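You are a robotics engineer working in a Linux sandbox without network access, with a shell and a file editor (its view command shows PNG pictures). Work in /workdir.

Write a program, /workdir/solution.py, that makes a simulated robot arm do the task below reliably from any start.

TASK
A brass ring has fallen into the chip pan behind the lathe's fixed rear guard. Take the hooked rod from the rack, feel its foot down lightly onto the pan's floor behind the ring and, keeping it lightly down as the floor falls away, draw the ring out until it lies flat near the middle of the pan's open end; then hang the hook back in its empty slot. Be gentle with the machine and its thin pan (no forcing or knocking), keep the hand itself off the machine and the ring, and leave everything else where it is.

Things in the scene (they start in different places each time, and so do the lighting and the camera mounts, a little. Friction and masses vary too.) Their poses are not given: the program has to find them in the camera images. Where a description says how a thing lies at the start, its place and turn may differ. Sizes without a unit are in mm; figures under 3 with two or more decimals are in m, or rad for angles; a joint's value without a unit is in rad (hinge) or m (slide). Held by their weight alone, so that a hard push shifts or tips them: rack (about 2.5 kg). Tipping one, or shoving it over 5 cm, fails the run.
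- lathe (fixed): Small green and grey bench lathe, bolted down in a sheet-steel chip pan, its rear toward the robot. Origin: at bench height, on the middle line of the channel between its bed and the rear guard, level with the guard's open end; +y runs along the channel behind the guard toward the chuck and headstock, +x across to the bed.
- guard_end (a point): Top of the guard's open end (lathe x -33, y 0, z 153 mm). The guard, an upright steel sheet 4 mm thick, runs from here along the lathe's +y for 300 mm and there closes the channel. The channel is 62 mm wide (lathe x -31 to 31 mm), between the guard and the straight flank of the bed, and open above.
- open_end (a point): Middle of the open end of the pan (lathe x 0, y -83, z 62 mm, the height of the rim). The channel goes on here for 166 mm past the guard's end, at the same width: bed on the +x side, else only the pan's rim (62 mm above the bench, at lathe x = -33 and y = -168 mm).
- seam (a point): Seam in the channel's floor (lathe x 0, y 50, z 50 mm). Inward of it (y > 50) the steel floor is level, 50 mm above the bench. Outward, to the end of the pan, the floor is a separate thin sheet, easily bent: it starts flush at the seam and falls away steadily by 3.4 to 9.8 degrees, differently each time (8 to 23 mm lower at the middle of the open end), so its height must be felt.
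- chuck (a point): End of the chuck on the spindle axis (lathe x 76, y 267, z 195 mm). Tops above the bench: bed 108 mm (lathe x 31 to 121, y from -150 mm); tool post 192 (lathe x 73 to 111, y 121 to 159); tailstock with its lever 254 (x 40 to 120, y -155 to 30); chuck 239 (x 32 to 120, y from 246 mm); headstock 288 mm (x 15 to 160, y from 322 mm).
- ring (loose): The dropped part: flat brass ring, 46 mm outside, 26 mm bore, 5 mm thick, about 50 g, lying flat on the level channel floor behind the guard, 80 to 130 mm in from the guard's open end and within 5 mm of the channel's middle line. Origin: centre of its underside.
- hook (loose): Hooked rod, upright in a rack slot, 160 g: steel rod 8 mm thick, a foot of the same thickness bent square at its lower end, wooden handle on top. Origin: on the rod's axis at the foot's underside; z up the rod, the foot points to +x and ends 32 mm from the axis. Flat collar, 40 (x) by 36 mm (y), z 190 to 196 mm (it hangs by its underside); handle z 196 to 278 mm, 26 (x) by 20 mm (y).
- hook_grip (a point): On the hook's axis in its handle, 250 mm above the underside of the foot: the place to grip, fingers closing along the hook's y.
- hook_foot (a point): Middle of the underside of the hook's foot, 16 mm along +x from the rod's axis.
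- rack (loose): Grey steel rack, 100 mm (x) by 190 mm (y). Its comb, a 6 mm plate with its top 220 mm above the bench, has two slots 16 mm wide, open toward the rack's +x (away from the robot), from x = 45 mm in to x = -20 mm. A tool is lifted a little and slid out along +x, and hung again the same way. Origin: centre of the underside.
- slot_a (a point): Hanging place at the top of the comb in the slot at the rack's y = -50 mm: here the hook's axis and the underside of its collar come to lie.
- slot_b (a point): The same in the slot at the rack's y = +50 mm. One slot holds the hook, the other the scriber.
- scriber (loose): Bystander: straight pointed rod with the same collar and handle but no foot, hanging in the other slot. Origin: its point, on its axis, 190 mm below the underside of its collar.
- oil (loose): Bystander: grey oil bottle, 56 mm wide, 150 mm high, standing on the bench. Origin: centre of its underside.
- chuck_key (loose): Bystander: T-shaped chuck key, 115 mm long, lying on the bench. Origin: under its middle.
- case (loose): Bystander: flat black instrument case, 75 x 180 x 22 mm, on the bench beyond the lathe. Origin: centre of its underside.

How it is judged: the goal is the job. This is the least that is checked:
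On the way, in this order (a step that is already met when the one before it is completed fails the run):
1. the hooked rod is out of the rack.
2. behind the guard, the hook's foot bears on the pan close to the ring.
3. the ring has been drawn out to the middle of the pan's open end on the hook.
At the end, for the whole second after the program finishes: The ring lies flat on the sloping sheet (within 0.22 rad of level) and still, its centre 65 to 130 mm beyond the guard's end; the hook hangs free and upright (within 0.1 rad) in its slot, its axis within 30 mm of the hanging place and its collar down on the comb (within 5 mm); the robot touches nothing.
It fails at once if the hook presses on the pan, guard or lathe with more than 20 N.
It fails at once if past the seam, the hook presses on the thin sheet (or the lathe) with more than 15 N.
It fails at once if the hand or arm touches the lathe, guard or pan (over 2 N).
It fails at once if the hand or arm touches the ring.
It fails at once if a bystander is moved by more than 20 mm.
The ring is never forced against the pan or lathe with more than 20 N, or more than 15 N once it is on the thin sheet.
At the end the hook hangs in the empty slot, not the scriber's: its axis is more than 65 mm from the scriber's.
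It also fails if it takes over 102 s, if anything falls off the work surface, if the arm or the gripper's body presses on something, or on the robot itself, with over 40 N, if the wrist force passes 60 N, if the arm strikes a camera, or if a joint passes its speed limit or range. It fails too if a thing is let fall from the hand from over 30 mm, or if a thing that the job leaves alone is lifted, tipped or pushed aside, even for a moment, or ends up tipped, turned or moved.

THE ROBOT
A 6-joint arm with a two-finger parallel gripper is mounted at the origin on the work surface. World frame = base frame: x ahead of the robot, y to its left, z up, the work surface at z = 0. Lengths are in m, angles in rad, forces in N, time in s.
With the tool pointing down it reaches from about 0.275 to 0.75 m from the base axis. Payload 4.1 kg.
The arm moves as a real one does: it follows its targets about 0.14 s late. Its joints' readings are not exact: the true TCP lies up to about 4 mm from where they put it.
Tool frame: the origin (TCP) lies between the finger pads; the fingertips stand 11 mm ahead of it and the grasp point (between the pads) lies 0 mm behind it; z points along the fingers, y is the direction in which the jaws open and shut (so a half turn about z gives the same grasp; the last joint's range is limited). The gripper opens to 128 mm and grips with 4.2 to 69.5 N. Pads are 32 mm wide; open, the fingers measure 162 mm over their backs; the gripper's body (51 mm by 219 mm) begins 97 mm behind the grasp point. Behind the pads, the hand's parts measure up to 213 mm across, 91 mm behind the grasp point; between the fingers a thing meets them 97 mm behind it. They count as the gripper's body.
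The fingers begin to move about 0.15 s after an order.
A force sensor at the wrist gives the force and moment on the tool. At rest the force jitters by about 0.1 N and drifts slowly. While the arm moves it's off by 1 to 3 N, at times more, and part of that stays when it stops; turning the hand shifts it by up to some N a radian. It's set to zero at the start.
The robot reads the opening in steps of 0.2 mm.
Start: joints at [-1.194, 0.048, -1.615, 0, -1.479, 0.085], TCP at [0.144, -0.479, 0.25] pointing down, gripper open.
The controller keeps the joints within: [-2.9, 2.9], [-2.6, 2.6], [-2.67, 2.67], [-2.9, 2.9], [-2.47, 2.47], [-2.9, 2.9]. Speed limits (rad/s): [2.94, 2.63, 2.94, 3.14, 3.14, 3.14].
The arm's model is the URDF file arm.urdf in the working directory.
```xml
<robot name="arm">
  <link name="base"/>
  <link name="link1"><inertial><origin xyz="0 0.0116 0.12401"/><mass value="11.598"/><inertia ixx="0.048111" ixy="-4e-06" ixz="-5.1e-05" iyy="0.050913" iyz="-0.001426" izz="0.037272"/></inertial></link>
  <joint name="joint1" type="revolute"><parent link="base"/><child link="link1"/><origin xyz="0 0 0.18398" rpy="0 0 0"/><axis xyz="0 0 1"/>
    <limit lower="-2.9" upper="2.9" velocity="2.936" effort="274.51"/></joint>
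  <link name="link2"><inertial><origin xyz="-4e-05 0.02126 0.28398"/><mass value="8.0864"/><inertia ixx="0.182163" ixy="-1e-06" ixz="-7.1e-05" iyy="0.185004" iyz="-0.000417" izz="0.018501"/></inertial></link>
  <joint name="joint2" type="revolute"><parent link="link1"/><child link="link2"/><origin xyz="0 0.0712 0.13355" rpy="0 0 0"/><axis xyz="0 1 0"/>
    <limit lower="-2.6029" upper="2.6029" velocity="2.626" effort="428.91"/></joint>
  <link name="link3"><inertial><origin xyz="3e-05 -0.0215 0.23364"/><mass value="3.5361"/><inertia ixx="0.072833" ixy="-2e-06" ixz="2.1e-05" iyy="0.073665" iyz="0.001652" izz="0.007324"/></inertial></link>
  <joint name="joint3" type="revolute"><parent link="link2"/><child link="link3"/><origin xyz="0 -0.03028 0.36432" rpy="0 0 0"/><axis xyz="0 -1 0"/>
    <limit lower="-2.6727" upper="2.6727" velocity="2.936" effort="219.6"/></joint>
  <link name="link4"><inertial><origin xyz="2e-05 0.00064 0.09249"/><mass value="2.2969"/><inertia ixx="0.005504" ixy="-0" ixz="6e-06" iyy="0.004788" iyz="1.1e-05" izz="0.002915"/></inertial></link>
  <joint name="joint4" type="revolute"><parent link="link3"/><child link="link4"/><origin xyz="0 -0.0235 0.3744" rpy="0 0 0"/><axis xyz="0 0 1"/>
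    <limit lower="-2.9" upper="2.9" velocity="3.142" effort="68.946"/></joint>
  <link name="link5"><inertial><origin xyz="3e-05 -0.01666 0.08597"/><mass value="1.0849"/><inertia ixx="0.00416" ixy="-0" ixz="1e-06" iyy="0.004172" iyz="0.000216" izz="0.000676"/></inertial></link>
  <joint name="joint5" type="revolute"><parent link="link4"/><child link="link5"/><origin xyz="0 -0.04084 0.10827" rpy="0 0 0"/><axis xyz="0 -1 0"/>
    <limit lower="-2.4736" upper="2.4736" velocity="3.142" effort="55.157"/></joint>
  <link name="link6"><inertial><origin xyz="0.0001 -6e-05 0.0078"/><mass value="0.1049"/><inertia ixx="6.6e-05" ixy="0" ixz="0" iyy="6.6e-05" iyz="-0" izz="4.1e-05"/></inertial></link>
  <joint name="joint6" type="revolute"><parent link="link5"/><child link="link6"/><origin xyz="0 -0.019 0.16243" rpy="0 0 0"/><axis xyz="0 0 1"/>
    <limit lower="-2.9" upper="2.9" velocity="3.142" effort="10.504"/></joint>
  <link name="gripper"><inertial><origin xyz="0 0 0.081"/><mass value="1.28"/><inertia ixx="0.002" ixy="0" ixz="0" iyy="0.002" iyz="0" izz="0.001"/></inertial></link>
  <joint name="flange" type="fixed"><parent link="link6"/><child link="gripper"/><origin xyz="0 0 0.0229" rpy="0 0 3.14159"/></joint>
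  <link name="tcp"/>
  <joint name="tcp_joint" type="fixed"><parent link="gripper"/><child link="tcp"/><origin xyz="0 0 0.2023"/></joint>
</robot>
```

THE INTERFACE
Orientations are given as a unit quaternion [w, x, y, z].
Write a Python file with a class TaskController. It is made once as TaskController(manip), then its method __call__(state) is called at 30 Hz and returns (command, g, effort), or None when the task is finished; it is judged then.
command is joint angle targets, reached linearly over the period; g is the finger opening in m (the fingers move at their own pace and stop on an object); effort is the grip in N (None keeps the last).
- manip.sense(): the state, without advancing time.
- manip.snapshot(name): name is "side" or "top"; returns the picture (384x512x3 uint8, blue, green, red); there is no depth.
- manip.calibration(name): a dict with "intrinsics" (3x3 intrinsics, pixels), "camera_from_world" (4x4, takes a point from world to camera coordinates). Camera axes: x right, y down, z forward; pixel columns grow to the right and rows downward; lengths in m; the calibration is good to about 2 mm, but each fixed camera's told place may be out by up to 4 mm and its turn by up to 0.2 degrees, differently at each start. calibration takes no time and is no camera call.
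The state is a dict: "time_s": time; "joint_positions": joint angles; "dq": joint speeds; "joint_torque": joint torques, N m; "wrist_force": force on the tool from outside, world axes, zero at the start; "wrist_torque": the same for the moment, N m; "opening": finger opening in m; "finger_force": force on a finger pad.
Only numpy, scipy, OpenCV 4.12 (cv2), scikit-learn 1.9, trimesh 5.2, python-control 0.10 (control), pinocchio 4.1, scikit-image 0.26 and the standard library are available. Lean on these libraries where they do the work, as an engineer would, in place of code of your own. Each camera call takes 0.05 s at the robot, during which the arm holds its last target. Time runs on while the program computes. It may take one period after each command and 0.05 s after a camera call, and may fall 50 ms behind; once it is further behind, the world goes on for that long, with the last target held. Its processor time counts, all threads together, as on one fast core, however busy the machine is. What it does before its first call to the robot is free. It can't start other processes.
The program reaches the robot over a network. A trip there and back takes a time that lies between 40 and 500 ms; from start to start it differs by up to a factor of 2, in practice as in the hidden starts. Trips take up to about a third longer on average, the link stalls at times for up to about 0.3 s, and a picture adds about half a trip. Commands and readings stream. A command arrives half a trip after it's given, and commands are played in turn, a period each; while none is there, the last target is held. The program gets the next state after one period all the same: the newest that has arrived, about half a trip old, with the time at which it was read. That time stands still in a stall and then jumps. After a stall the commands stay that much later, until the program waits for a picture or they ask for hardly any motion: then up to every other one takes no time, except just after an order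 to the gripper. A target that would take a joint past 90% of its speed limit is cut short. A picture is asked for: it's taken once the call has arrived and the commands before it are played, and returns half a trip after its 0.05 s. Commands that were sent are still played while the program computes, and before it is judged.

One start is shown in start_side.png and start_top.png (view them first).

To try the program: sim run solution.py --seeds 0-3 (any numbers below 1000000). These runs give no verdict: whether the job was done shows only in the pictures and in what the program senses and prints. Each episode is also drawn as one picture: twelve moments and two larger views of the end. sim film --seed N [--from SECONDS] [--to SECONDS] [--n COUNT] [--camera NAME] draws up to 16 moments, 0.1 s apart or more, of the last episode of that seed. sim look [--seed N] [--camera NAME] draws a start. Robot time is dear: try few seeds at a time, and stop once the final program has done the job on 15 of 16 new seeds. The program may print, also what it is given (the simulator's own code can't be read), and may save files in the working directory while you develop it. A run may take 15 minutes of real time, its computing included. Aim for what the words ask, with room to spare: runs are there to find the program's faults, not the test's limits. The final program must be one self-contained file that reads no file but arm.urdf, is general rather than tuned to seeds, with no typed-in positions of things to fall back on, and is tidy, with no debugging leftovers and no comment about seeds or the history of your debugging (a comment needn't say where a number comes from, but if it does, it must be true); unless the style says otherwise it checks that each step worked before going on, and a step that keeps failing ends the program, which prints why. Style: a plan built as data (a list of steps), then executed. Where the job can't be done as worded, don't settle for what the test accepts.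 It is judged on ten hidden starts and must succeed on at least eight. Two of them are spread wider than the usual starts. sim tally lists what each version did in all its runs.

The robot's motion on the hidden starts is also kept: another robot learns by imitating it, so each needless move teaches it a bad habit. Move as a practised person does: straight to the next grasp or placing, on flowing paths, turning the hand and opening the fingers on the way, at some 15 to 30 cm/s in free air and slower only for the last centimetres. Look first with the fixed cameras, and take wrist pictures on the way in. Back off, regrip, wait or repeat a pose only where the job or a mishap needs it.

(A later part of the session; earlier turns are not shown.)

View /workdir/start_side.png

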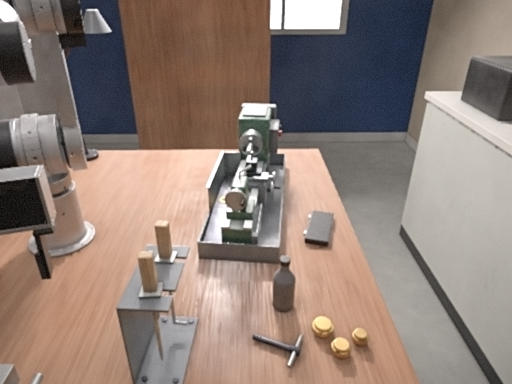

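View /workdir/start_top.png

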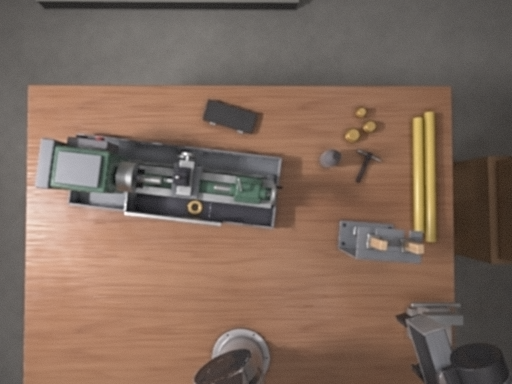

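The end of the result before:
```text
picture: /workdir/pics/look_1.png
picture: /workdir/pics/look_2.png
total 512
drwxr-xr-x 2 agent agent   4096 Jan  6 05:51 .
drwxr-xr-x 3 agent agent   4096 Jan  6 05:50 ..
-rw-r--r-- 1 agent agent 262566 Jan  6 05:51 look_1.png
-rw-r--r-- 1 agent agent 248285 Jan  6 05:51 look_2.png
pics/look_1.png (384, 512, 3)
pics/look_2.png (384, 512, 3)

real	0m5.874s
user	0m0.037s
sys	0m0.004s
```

```bash
cd /workdir; mkdir -p dev/data; cat > dev/capture.py <<'E'
import numpy as np, pickle, time, os
class TaskController:
    def __init__(s, m):
        s.m=m
    def __call__(s, st):
        m=s.m
        d={'t0':st['time_s'],'st':st}
        for n in ('top','side'):
            d[n]=m.snapshot(n); d['c'+n]=m.calibration(n)
        d['t1']=m.sense()['time_s']
        k=len(os.listdir('/workdir/dev/data'))
        pickle.dump(d,open('/workdir/dev/data/%d.pkl'%time.time_ns(),'wb'))
        print(d['t0'],d['t1'],d['ctop'],d['cside'],st)
        return None
E
time sim run dev/capture.py --seeds 0-1; ls dev/data pics
```

```text
seed 0: ran (1.8 s)
  peaks (forces smoothed over 0.04 s; joint_speed as a share of its limit): {'wrist_N': 0.04, 'joint_speed': 0.0}
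  printed:
    0.0 0.425 {'intrinsics': array([[376.48536986,   0.        , 249.27512849],
           [  0.        , 376.48536986, 186.56533289],
           [  0.        ,   0.        ,   1.        ]]), 'camera_from_world': array([[-0.00593323, -0.99997977,  0.00229324, -0.03494391],
           [-0.99762659,  0.00576191, -0.06861472,  0.62196741],
           [ 0.06860012, -0.0026949 , -0.9976406 ,  1.27319434],
           [ 0.        ,  0.        ,  0.        ,  1.        ]])} {'intrinsics': array([[393.19268578,   0.        , 247.13642911],
           [  0.        , 393.19268578, 193.01001122],
           [  0.        ,   0.        ,   1.        ]]), 'camera_from_world': array([[ 0.99986358, -0.01316634,  0.00997365, -0.6168763 ],
           [ 0.00262206, -0.46964699, -0.8828504 ,  0.13697248],
           [ 0.016308  ,  0.88275611, -0.46954839,  1.24473785],
           [ 0.        ,  0.        ,  0.        ,  1.        ]])} {'time_s': 0.0, 'joint_positions': array([-1.19410403e+00,  4.85734817e-02, -1.61450737e+00,  8.37219933e-05,
           -1.47894743e+00,  8.48894576e-02]), 'dq': array([ 8.99965504e-04, -4.16252905e-04, -1.46213356e-03, -3.05145836e-04,
           -1.34684368e-03,  1.51808401e-05]), 'joint_torque': array([ 6.54388841e-03, -3.27963447e+01,  3.21766109e+01, -1.41192416e+00,
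            5.33978730e-02,  3.10528225e-03]), 'wrist_force': array([0., 0., 0.]), 'wrist_torque': array([-4.07764706e-05, -5.73737968e-04,  3.47060064e-04]), 'finger_force': 0.0, 'opening': 0.12844}
seed 1: ran (1.72 s)
  peaks (forces smoothed over 0.04 s; joint_speed as a share of its limit): {'wrist_N': 0.04, 'joint_speed': 0.0}
  printed:
    0.0 0.3583 {'intrinsics': array([[376.48536986,   0.        , 249.27512849],
           [  0.        , 376.48536986, 186.56533289],
           [  0.        ,   0.        ,   1.        ]]), 'camera_from_world': array([[-2.02141730e-02, -9.99795182e-01, -9.90515515e-04,
            -1.34809734e-02],
           [-9.96723198e-01,  2.02296532e-02, -7.83174828e-02,
             6.21324782e-01],
           [ 7.83214797e-02, -5.95853355e-04, -9.96927977e-01,
             1.29091247e+00],
           [ 0.00000000e+00,  0.00000000e+00,  0.00000000e+00,
             1.00000000e+00]])} {'intrinsics': array([[393.19268578,   0.        , 247.13642911],
           [  0.        , 393.19268578, 193.01001122],
           [  0.        ,   0.        ,   1.        ]]), 'camera_from_world': array([[ 0.9992956 , -0.02897749, -0.0238457 , -0.60771028],
           [-0.03484496, -0.48054378, -0.87627821,  0.16266291],
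           [ 0.01393344,  0.87649186, -0.48121501,  1.24201173],
           [ 0.        ,  0.        ,  0.        ,  1.        ]])} {'time_s': 0.0, 'joint_positions': array([-1.19409915e+00,  4.85779599e-02, -1.61451418e+00,  7.88580919e-05,
           -1.47894605e+00,  8.49023825e-02]), 'dq': array([-0.00023335,  0.00038266, -0.00122042,  0.00030873,  0.00180683,
            0.00144517]), 'joint_torque': array([ 8.20085613e-03, -3.28063644e+01,  3.21803927e+01, -1.41078942e+00,
            6.18414118e-02,  7.16439998e-03]), 'wrist_force': array([0., 0., 0.]), 'wrist_torque': array([0.00664995, 0.00443304, 0.00250577]), 'finger_force': 0.0, 'opening': 0.12844}
2 run
dev/data:
1799214688331096870.pkl
1799214690244788016.pkl

pics:
look_1.png
look_2.png

real	0m7.003s
user	0m0.029s
sys	0m0.044s
```

```bash
cd /workdir; sim run dev/capture.py --seeds 2-19 | grep -E "^seed|^    0.0" | cut -c1-30; cat > dev/mont.py <<'E'
import pickle,glob,cv2,numpy as np
D=[pickle.load(open(f,'rb')) for f in sorted(glob.glob('/workdir/dev/data/*.pkl'))]
for n in('top','side'):
    ims=[d[n].copy() for d in D]
    for i,m in enumerate(ims): cv2.putText(m,str(i),(5,20),0,.7,(0,255,255),2)
    cv2.imwrite('/tmp/m_%s.png'%n,np.vstack([np.hstack(ims[i:i+4]) for i in range(0,20,4)]))
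E
python dev/mont.py
```

View /tmp/m_top.png

View /tmp/m_side.png

```text
seed 2: ran (1.83 s, 0.08 s of
    0.0 0.4917 {'intrinsics': 
seed 3: ran (1.9 s, 0.11 s of 
    0.0 0.5167 {'intrinsics': 
seed 4: ran (1.75 s, 0.06 s of
    0.0 0.35 {'intrinsics': ar
seed 5: ran (2.03 s, 0.32 s of
    0.0 0.55 {'intrinsics': ar
seed 6: ran (1.77 s)
    0.0 0.4167 {'intrinsics': 
seed 7: ran (1.75 s)
    0.0 0.3917 {'intrinsics': 
seed 8: ran (1.76 s)
    0.0 0.4167 {'intrinsics': 
seed 9: ran (1.85 s)
    0.0 0.4833 {'intrinsics': 
seed 10: ran (1.67 s)
    0.0 0.325 {'intrinsics': a
seed 11: ran (1.8 s)
    0.0 0.4417 {'intrinsics': 
seed 12: ran (1.74 s)
    0.0 0.3833 {'intrinsics': 
seed 13: ran (1.72 s)
    0.0 0.3667 {'intrinsics': 
seed 14: ran (1.65 s)
    0.0 0.3083 {'intrinsics': 
seed 15: ran (1.82 s)
    0.0 0.4583 {'intrinsics': 
seed 16: ran (1.74 s)
    0.0 0.3833 {'intrinsics': 
seed 17: ran (1.74 s)
    0.0 0.3917 {'intrinsics': 
seed 18: ran (1.82 s)
    0.0 0.4583 {'intrinsics': 
seed 19: ran (1.88 s)
    0.0 0.5167 {'intrinsics':
```

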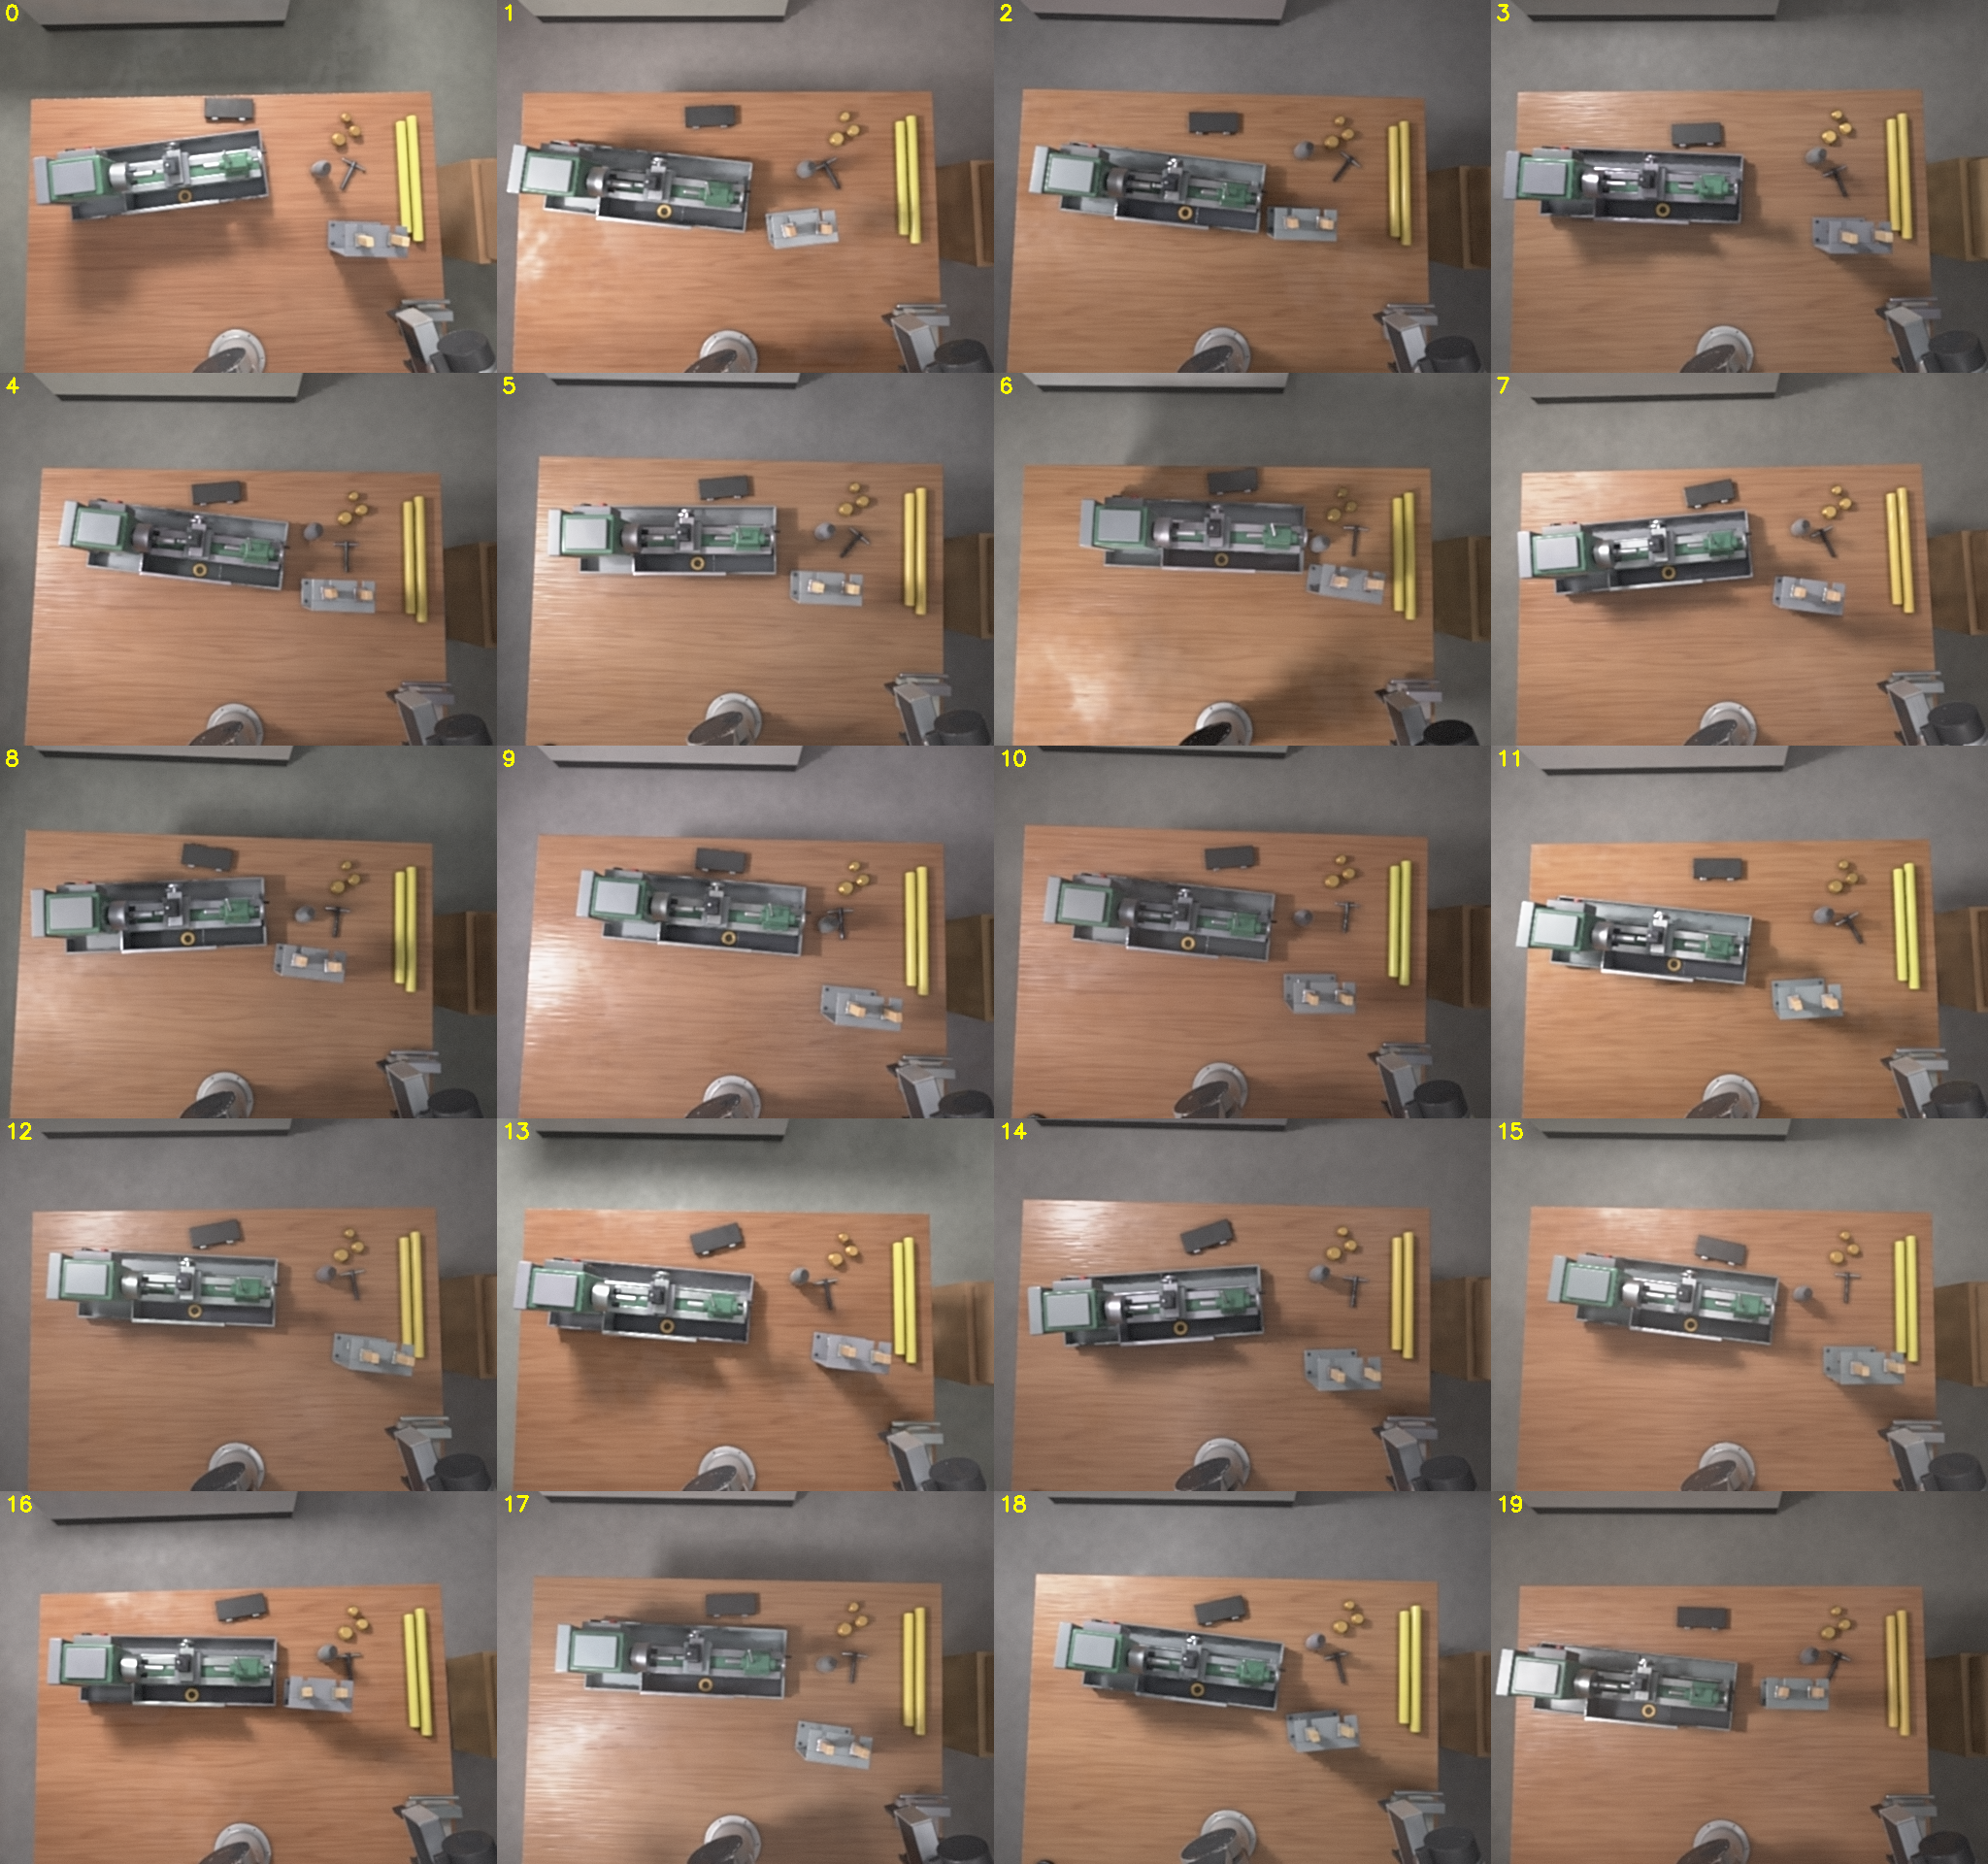

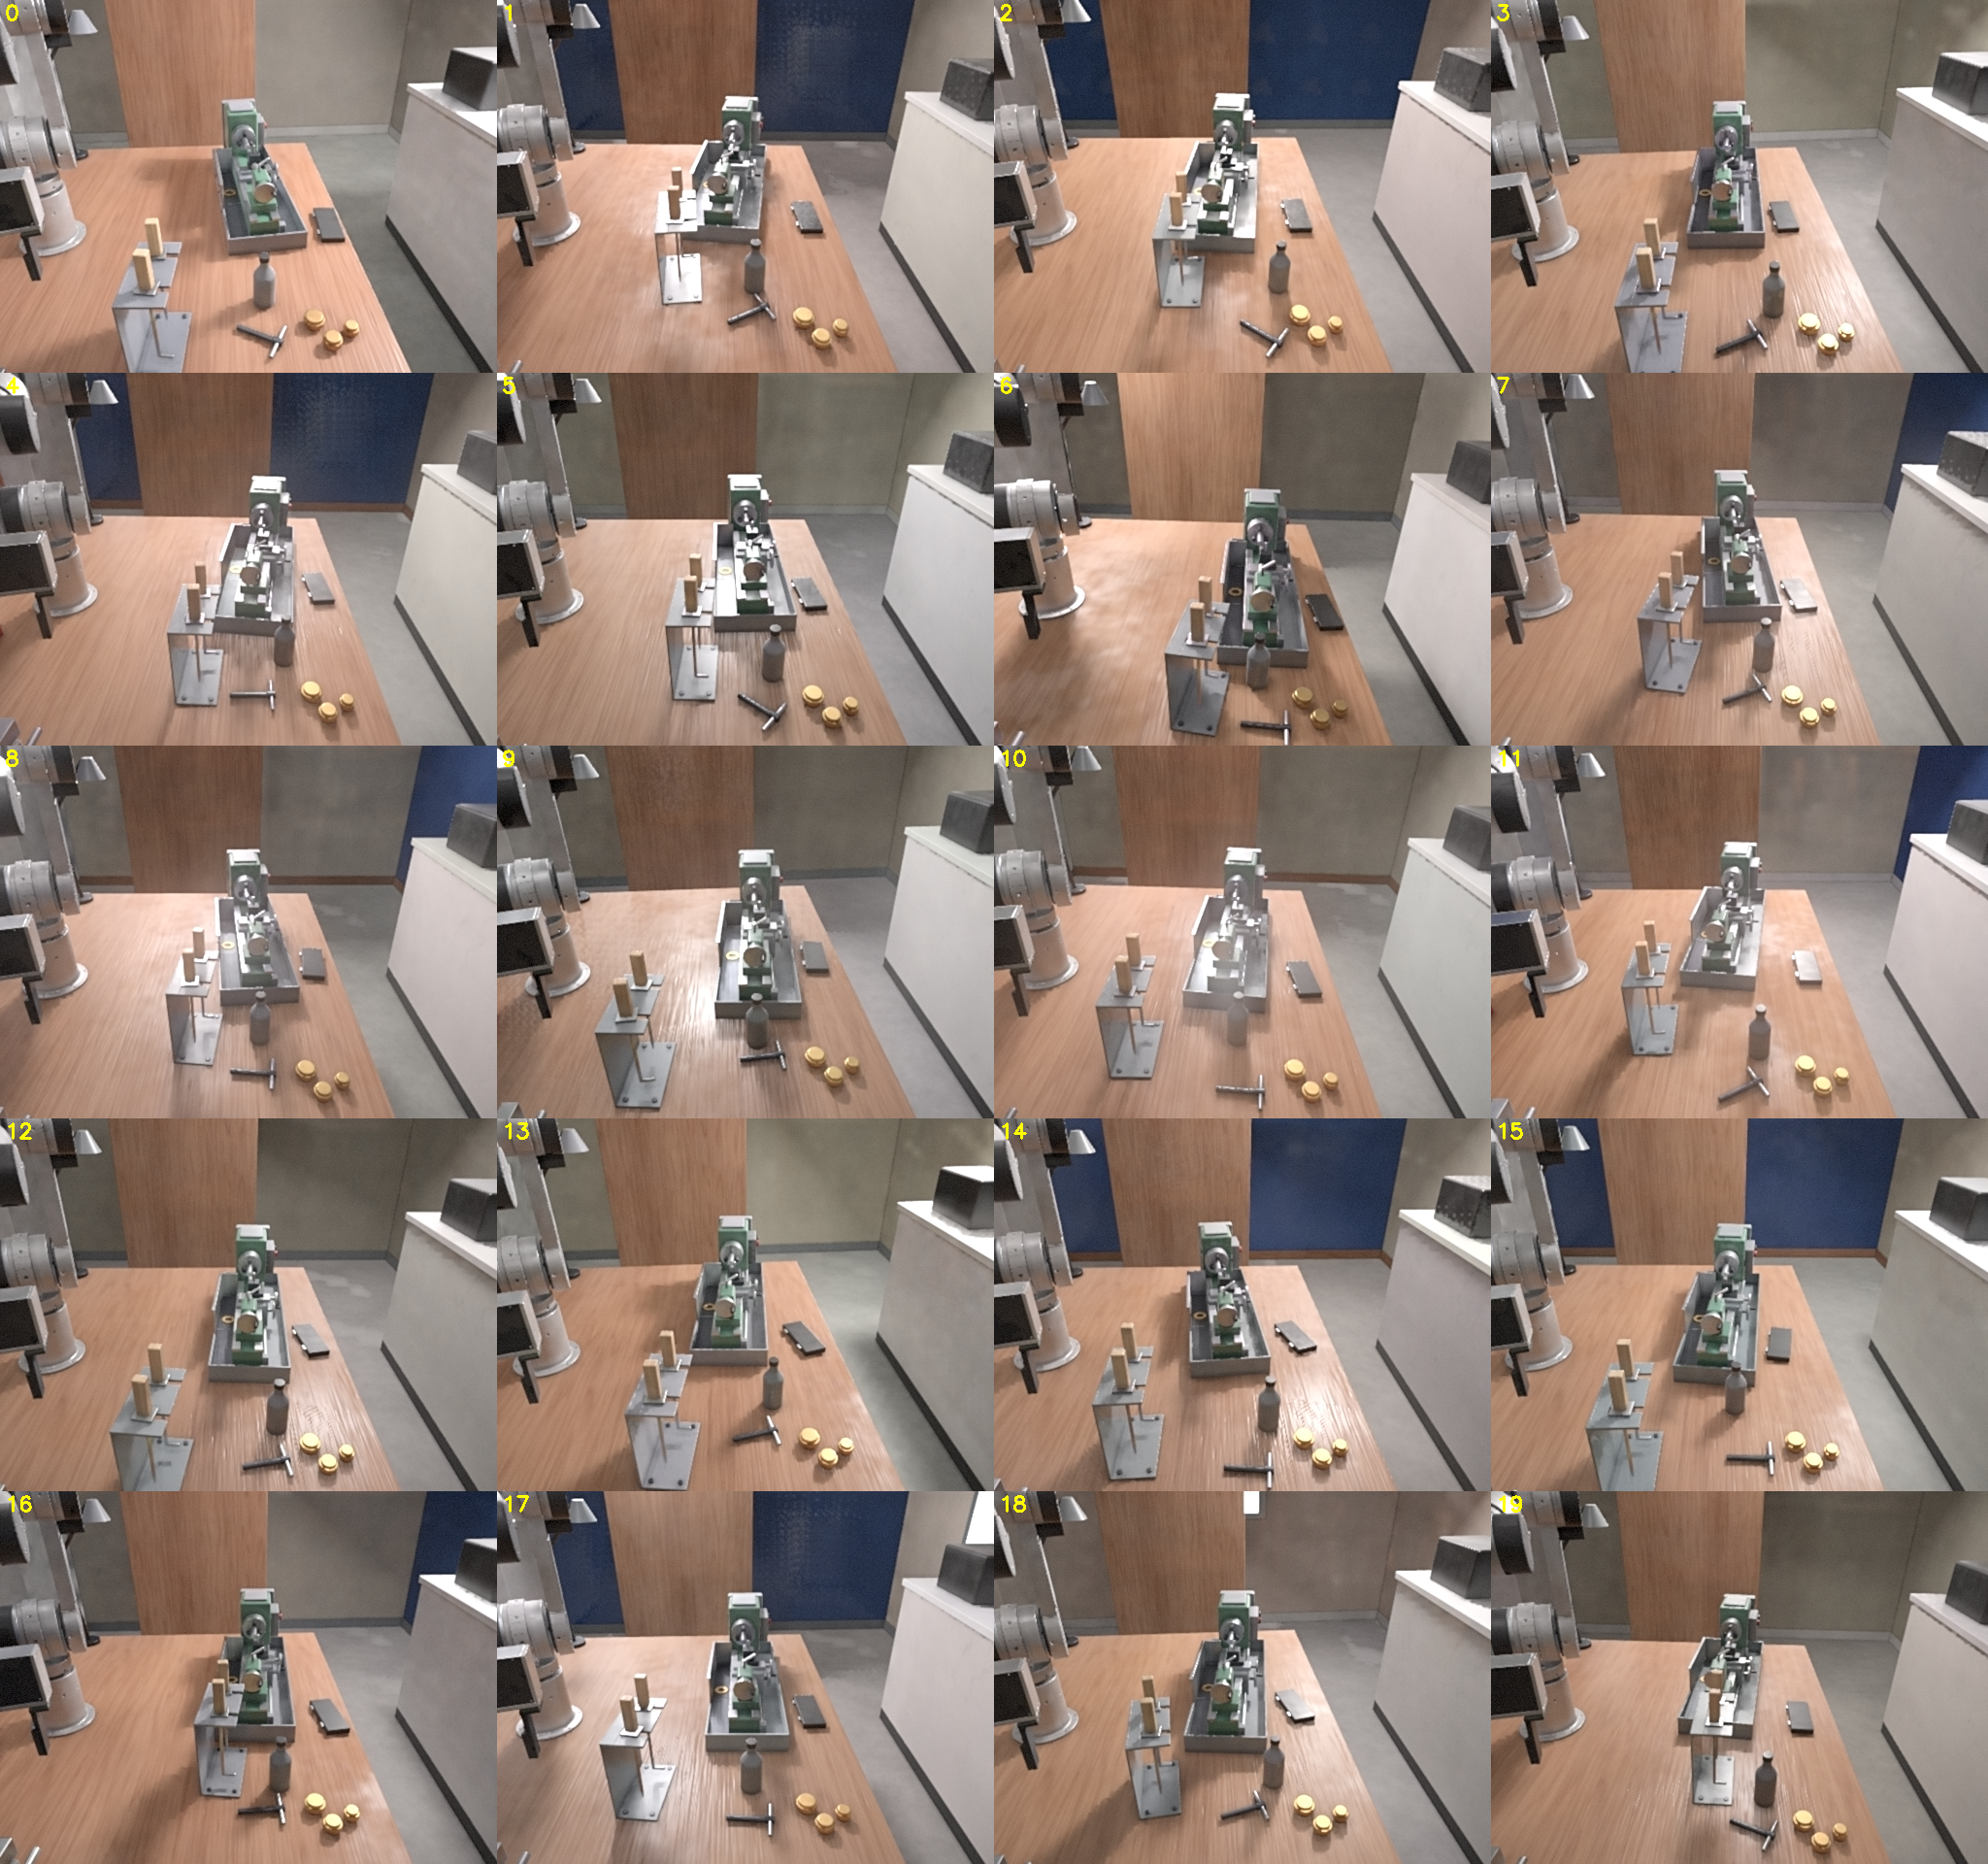

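```bash
cd /workdir; cat > dev/common.py <<'E'
import pickle,glob,cv2,numpy as np
D=[pickle.load(open(f,'rb')) for f in sorted(glob.glob('/workdir/dev/data/*.pkl'))]
def proj(c,P):
    T=c['camera_from_world'];p=(np.asarray(P,float)@T[:3,:3].T+T[:3,3])@c['intrinsics'].T
    return p[...,:2]/p[...,2:]
def back(c,uv,z):
    T=np.linalg.inv(c['camera_from_world']);d=T[:3,:3]@np.linalg.inv(c['intrinsics'])@[uv[0],uv[1],1]
    return T[:3,3]+d*(z-T[2,3])/d[2]
def crop(im,u,v,w,h,s):
    M=np.array([[s,0,-(u-w/2)*s],[0,s,-(v-h/2)*s]],float)
    return cv2.warpAffine(im,M,(w*s,h*s),flags=cv2.INTER_CUBIC)
E
cd dev; python -c "
from common import *
for d in D[:4]: print(np.linalg.inv(d['ctop']['camera_from_world'])[:3,3],np.linalg.inv(d['cside']['camera_from_world'])[:3,3])
a=[crop(D[i]['top'],u,v,110,70,8) for i,u,v in[(0,380,247),(1,315,236),(9,376,270),(16,328,209)]]
cv2.imwrite('/tmp/a.png',np.vstack([np.hstack(a[:2]),np.hstack(a[2:])]))
a=[crop(D[i]['side'],u,v,100,180,6) for i,u,v in[(5,200,262),(9,143,292),(17,143,260)]]
cv2.imwrite('/tmp/b.png',np.hstack(a))
a=[crop(D[i]['top'],u,v,270,110,7) for i,u,v in[(5,175,175),(3,135,190)]]
cv2.imwrite('/tmp/c.png',np.vstack(a))
"
```

View /tmp/a.png

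View /tmp/b.png

View /tmp/c.png

```text
[ 0.51791014 -0.0252782   1.335594  ] [ 0.5956447  -1.02805643  0.72572137]
[ 0.53294261 -0.03509578  1.31294661] [ 0.5961338  -1.04259324  0.71154338]
[ 0.52758625 -0.00736643  1.3386689 ] [ 0.59136484 -1.02535729  0.74712428]
[ 0.52682496 -0.01278236  1.32694222] [ 0.57977015 -1.03117138  0.73005668]
```

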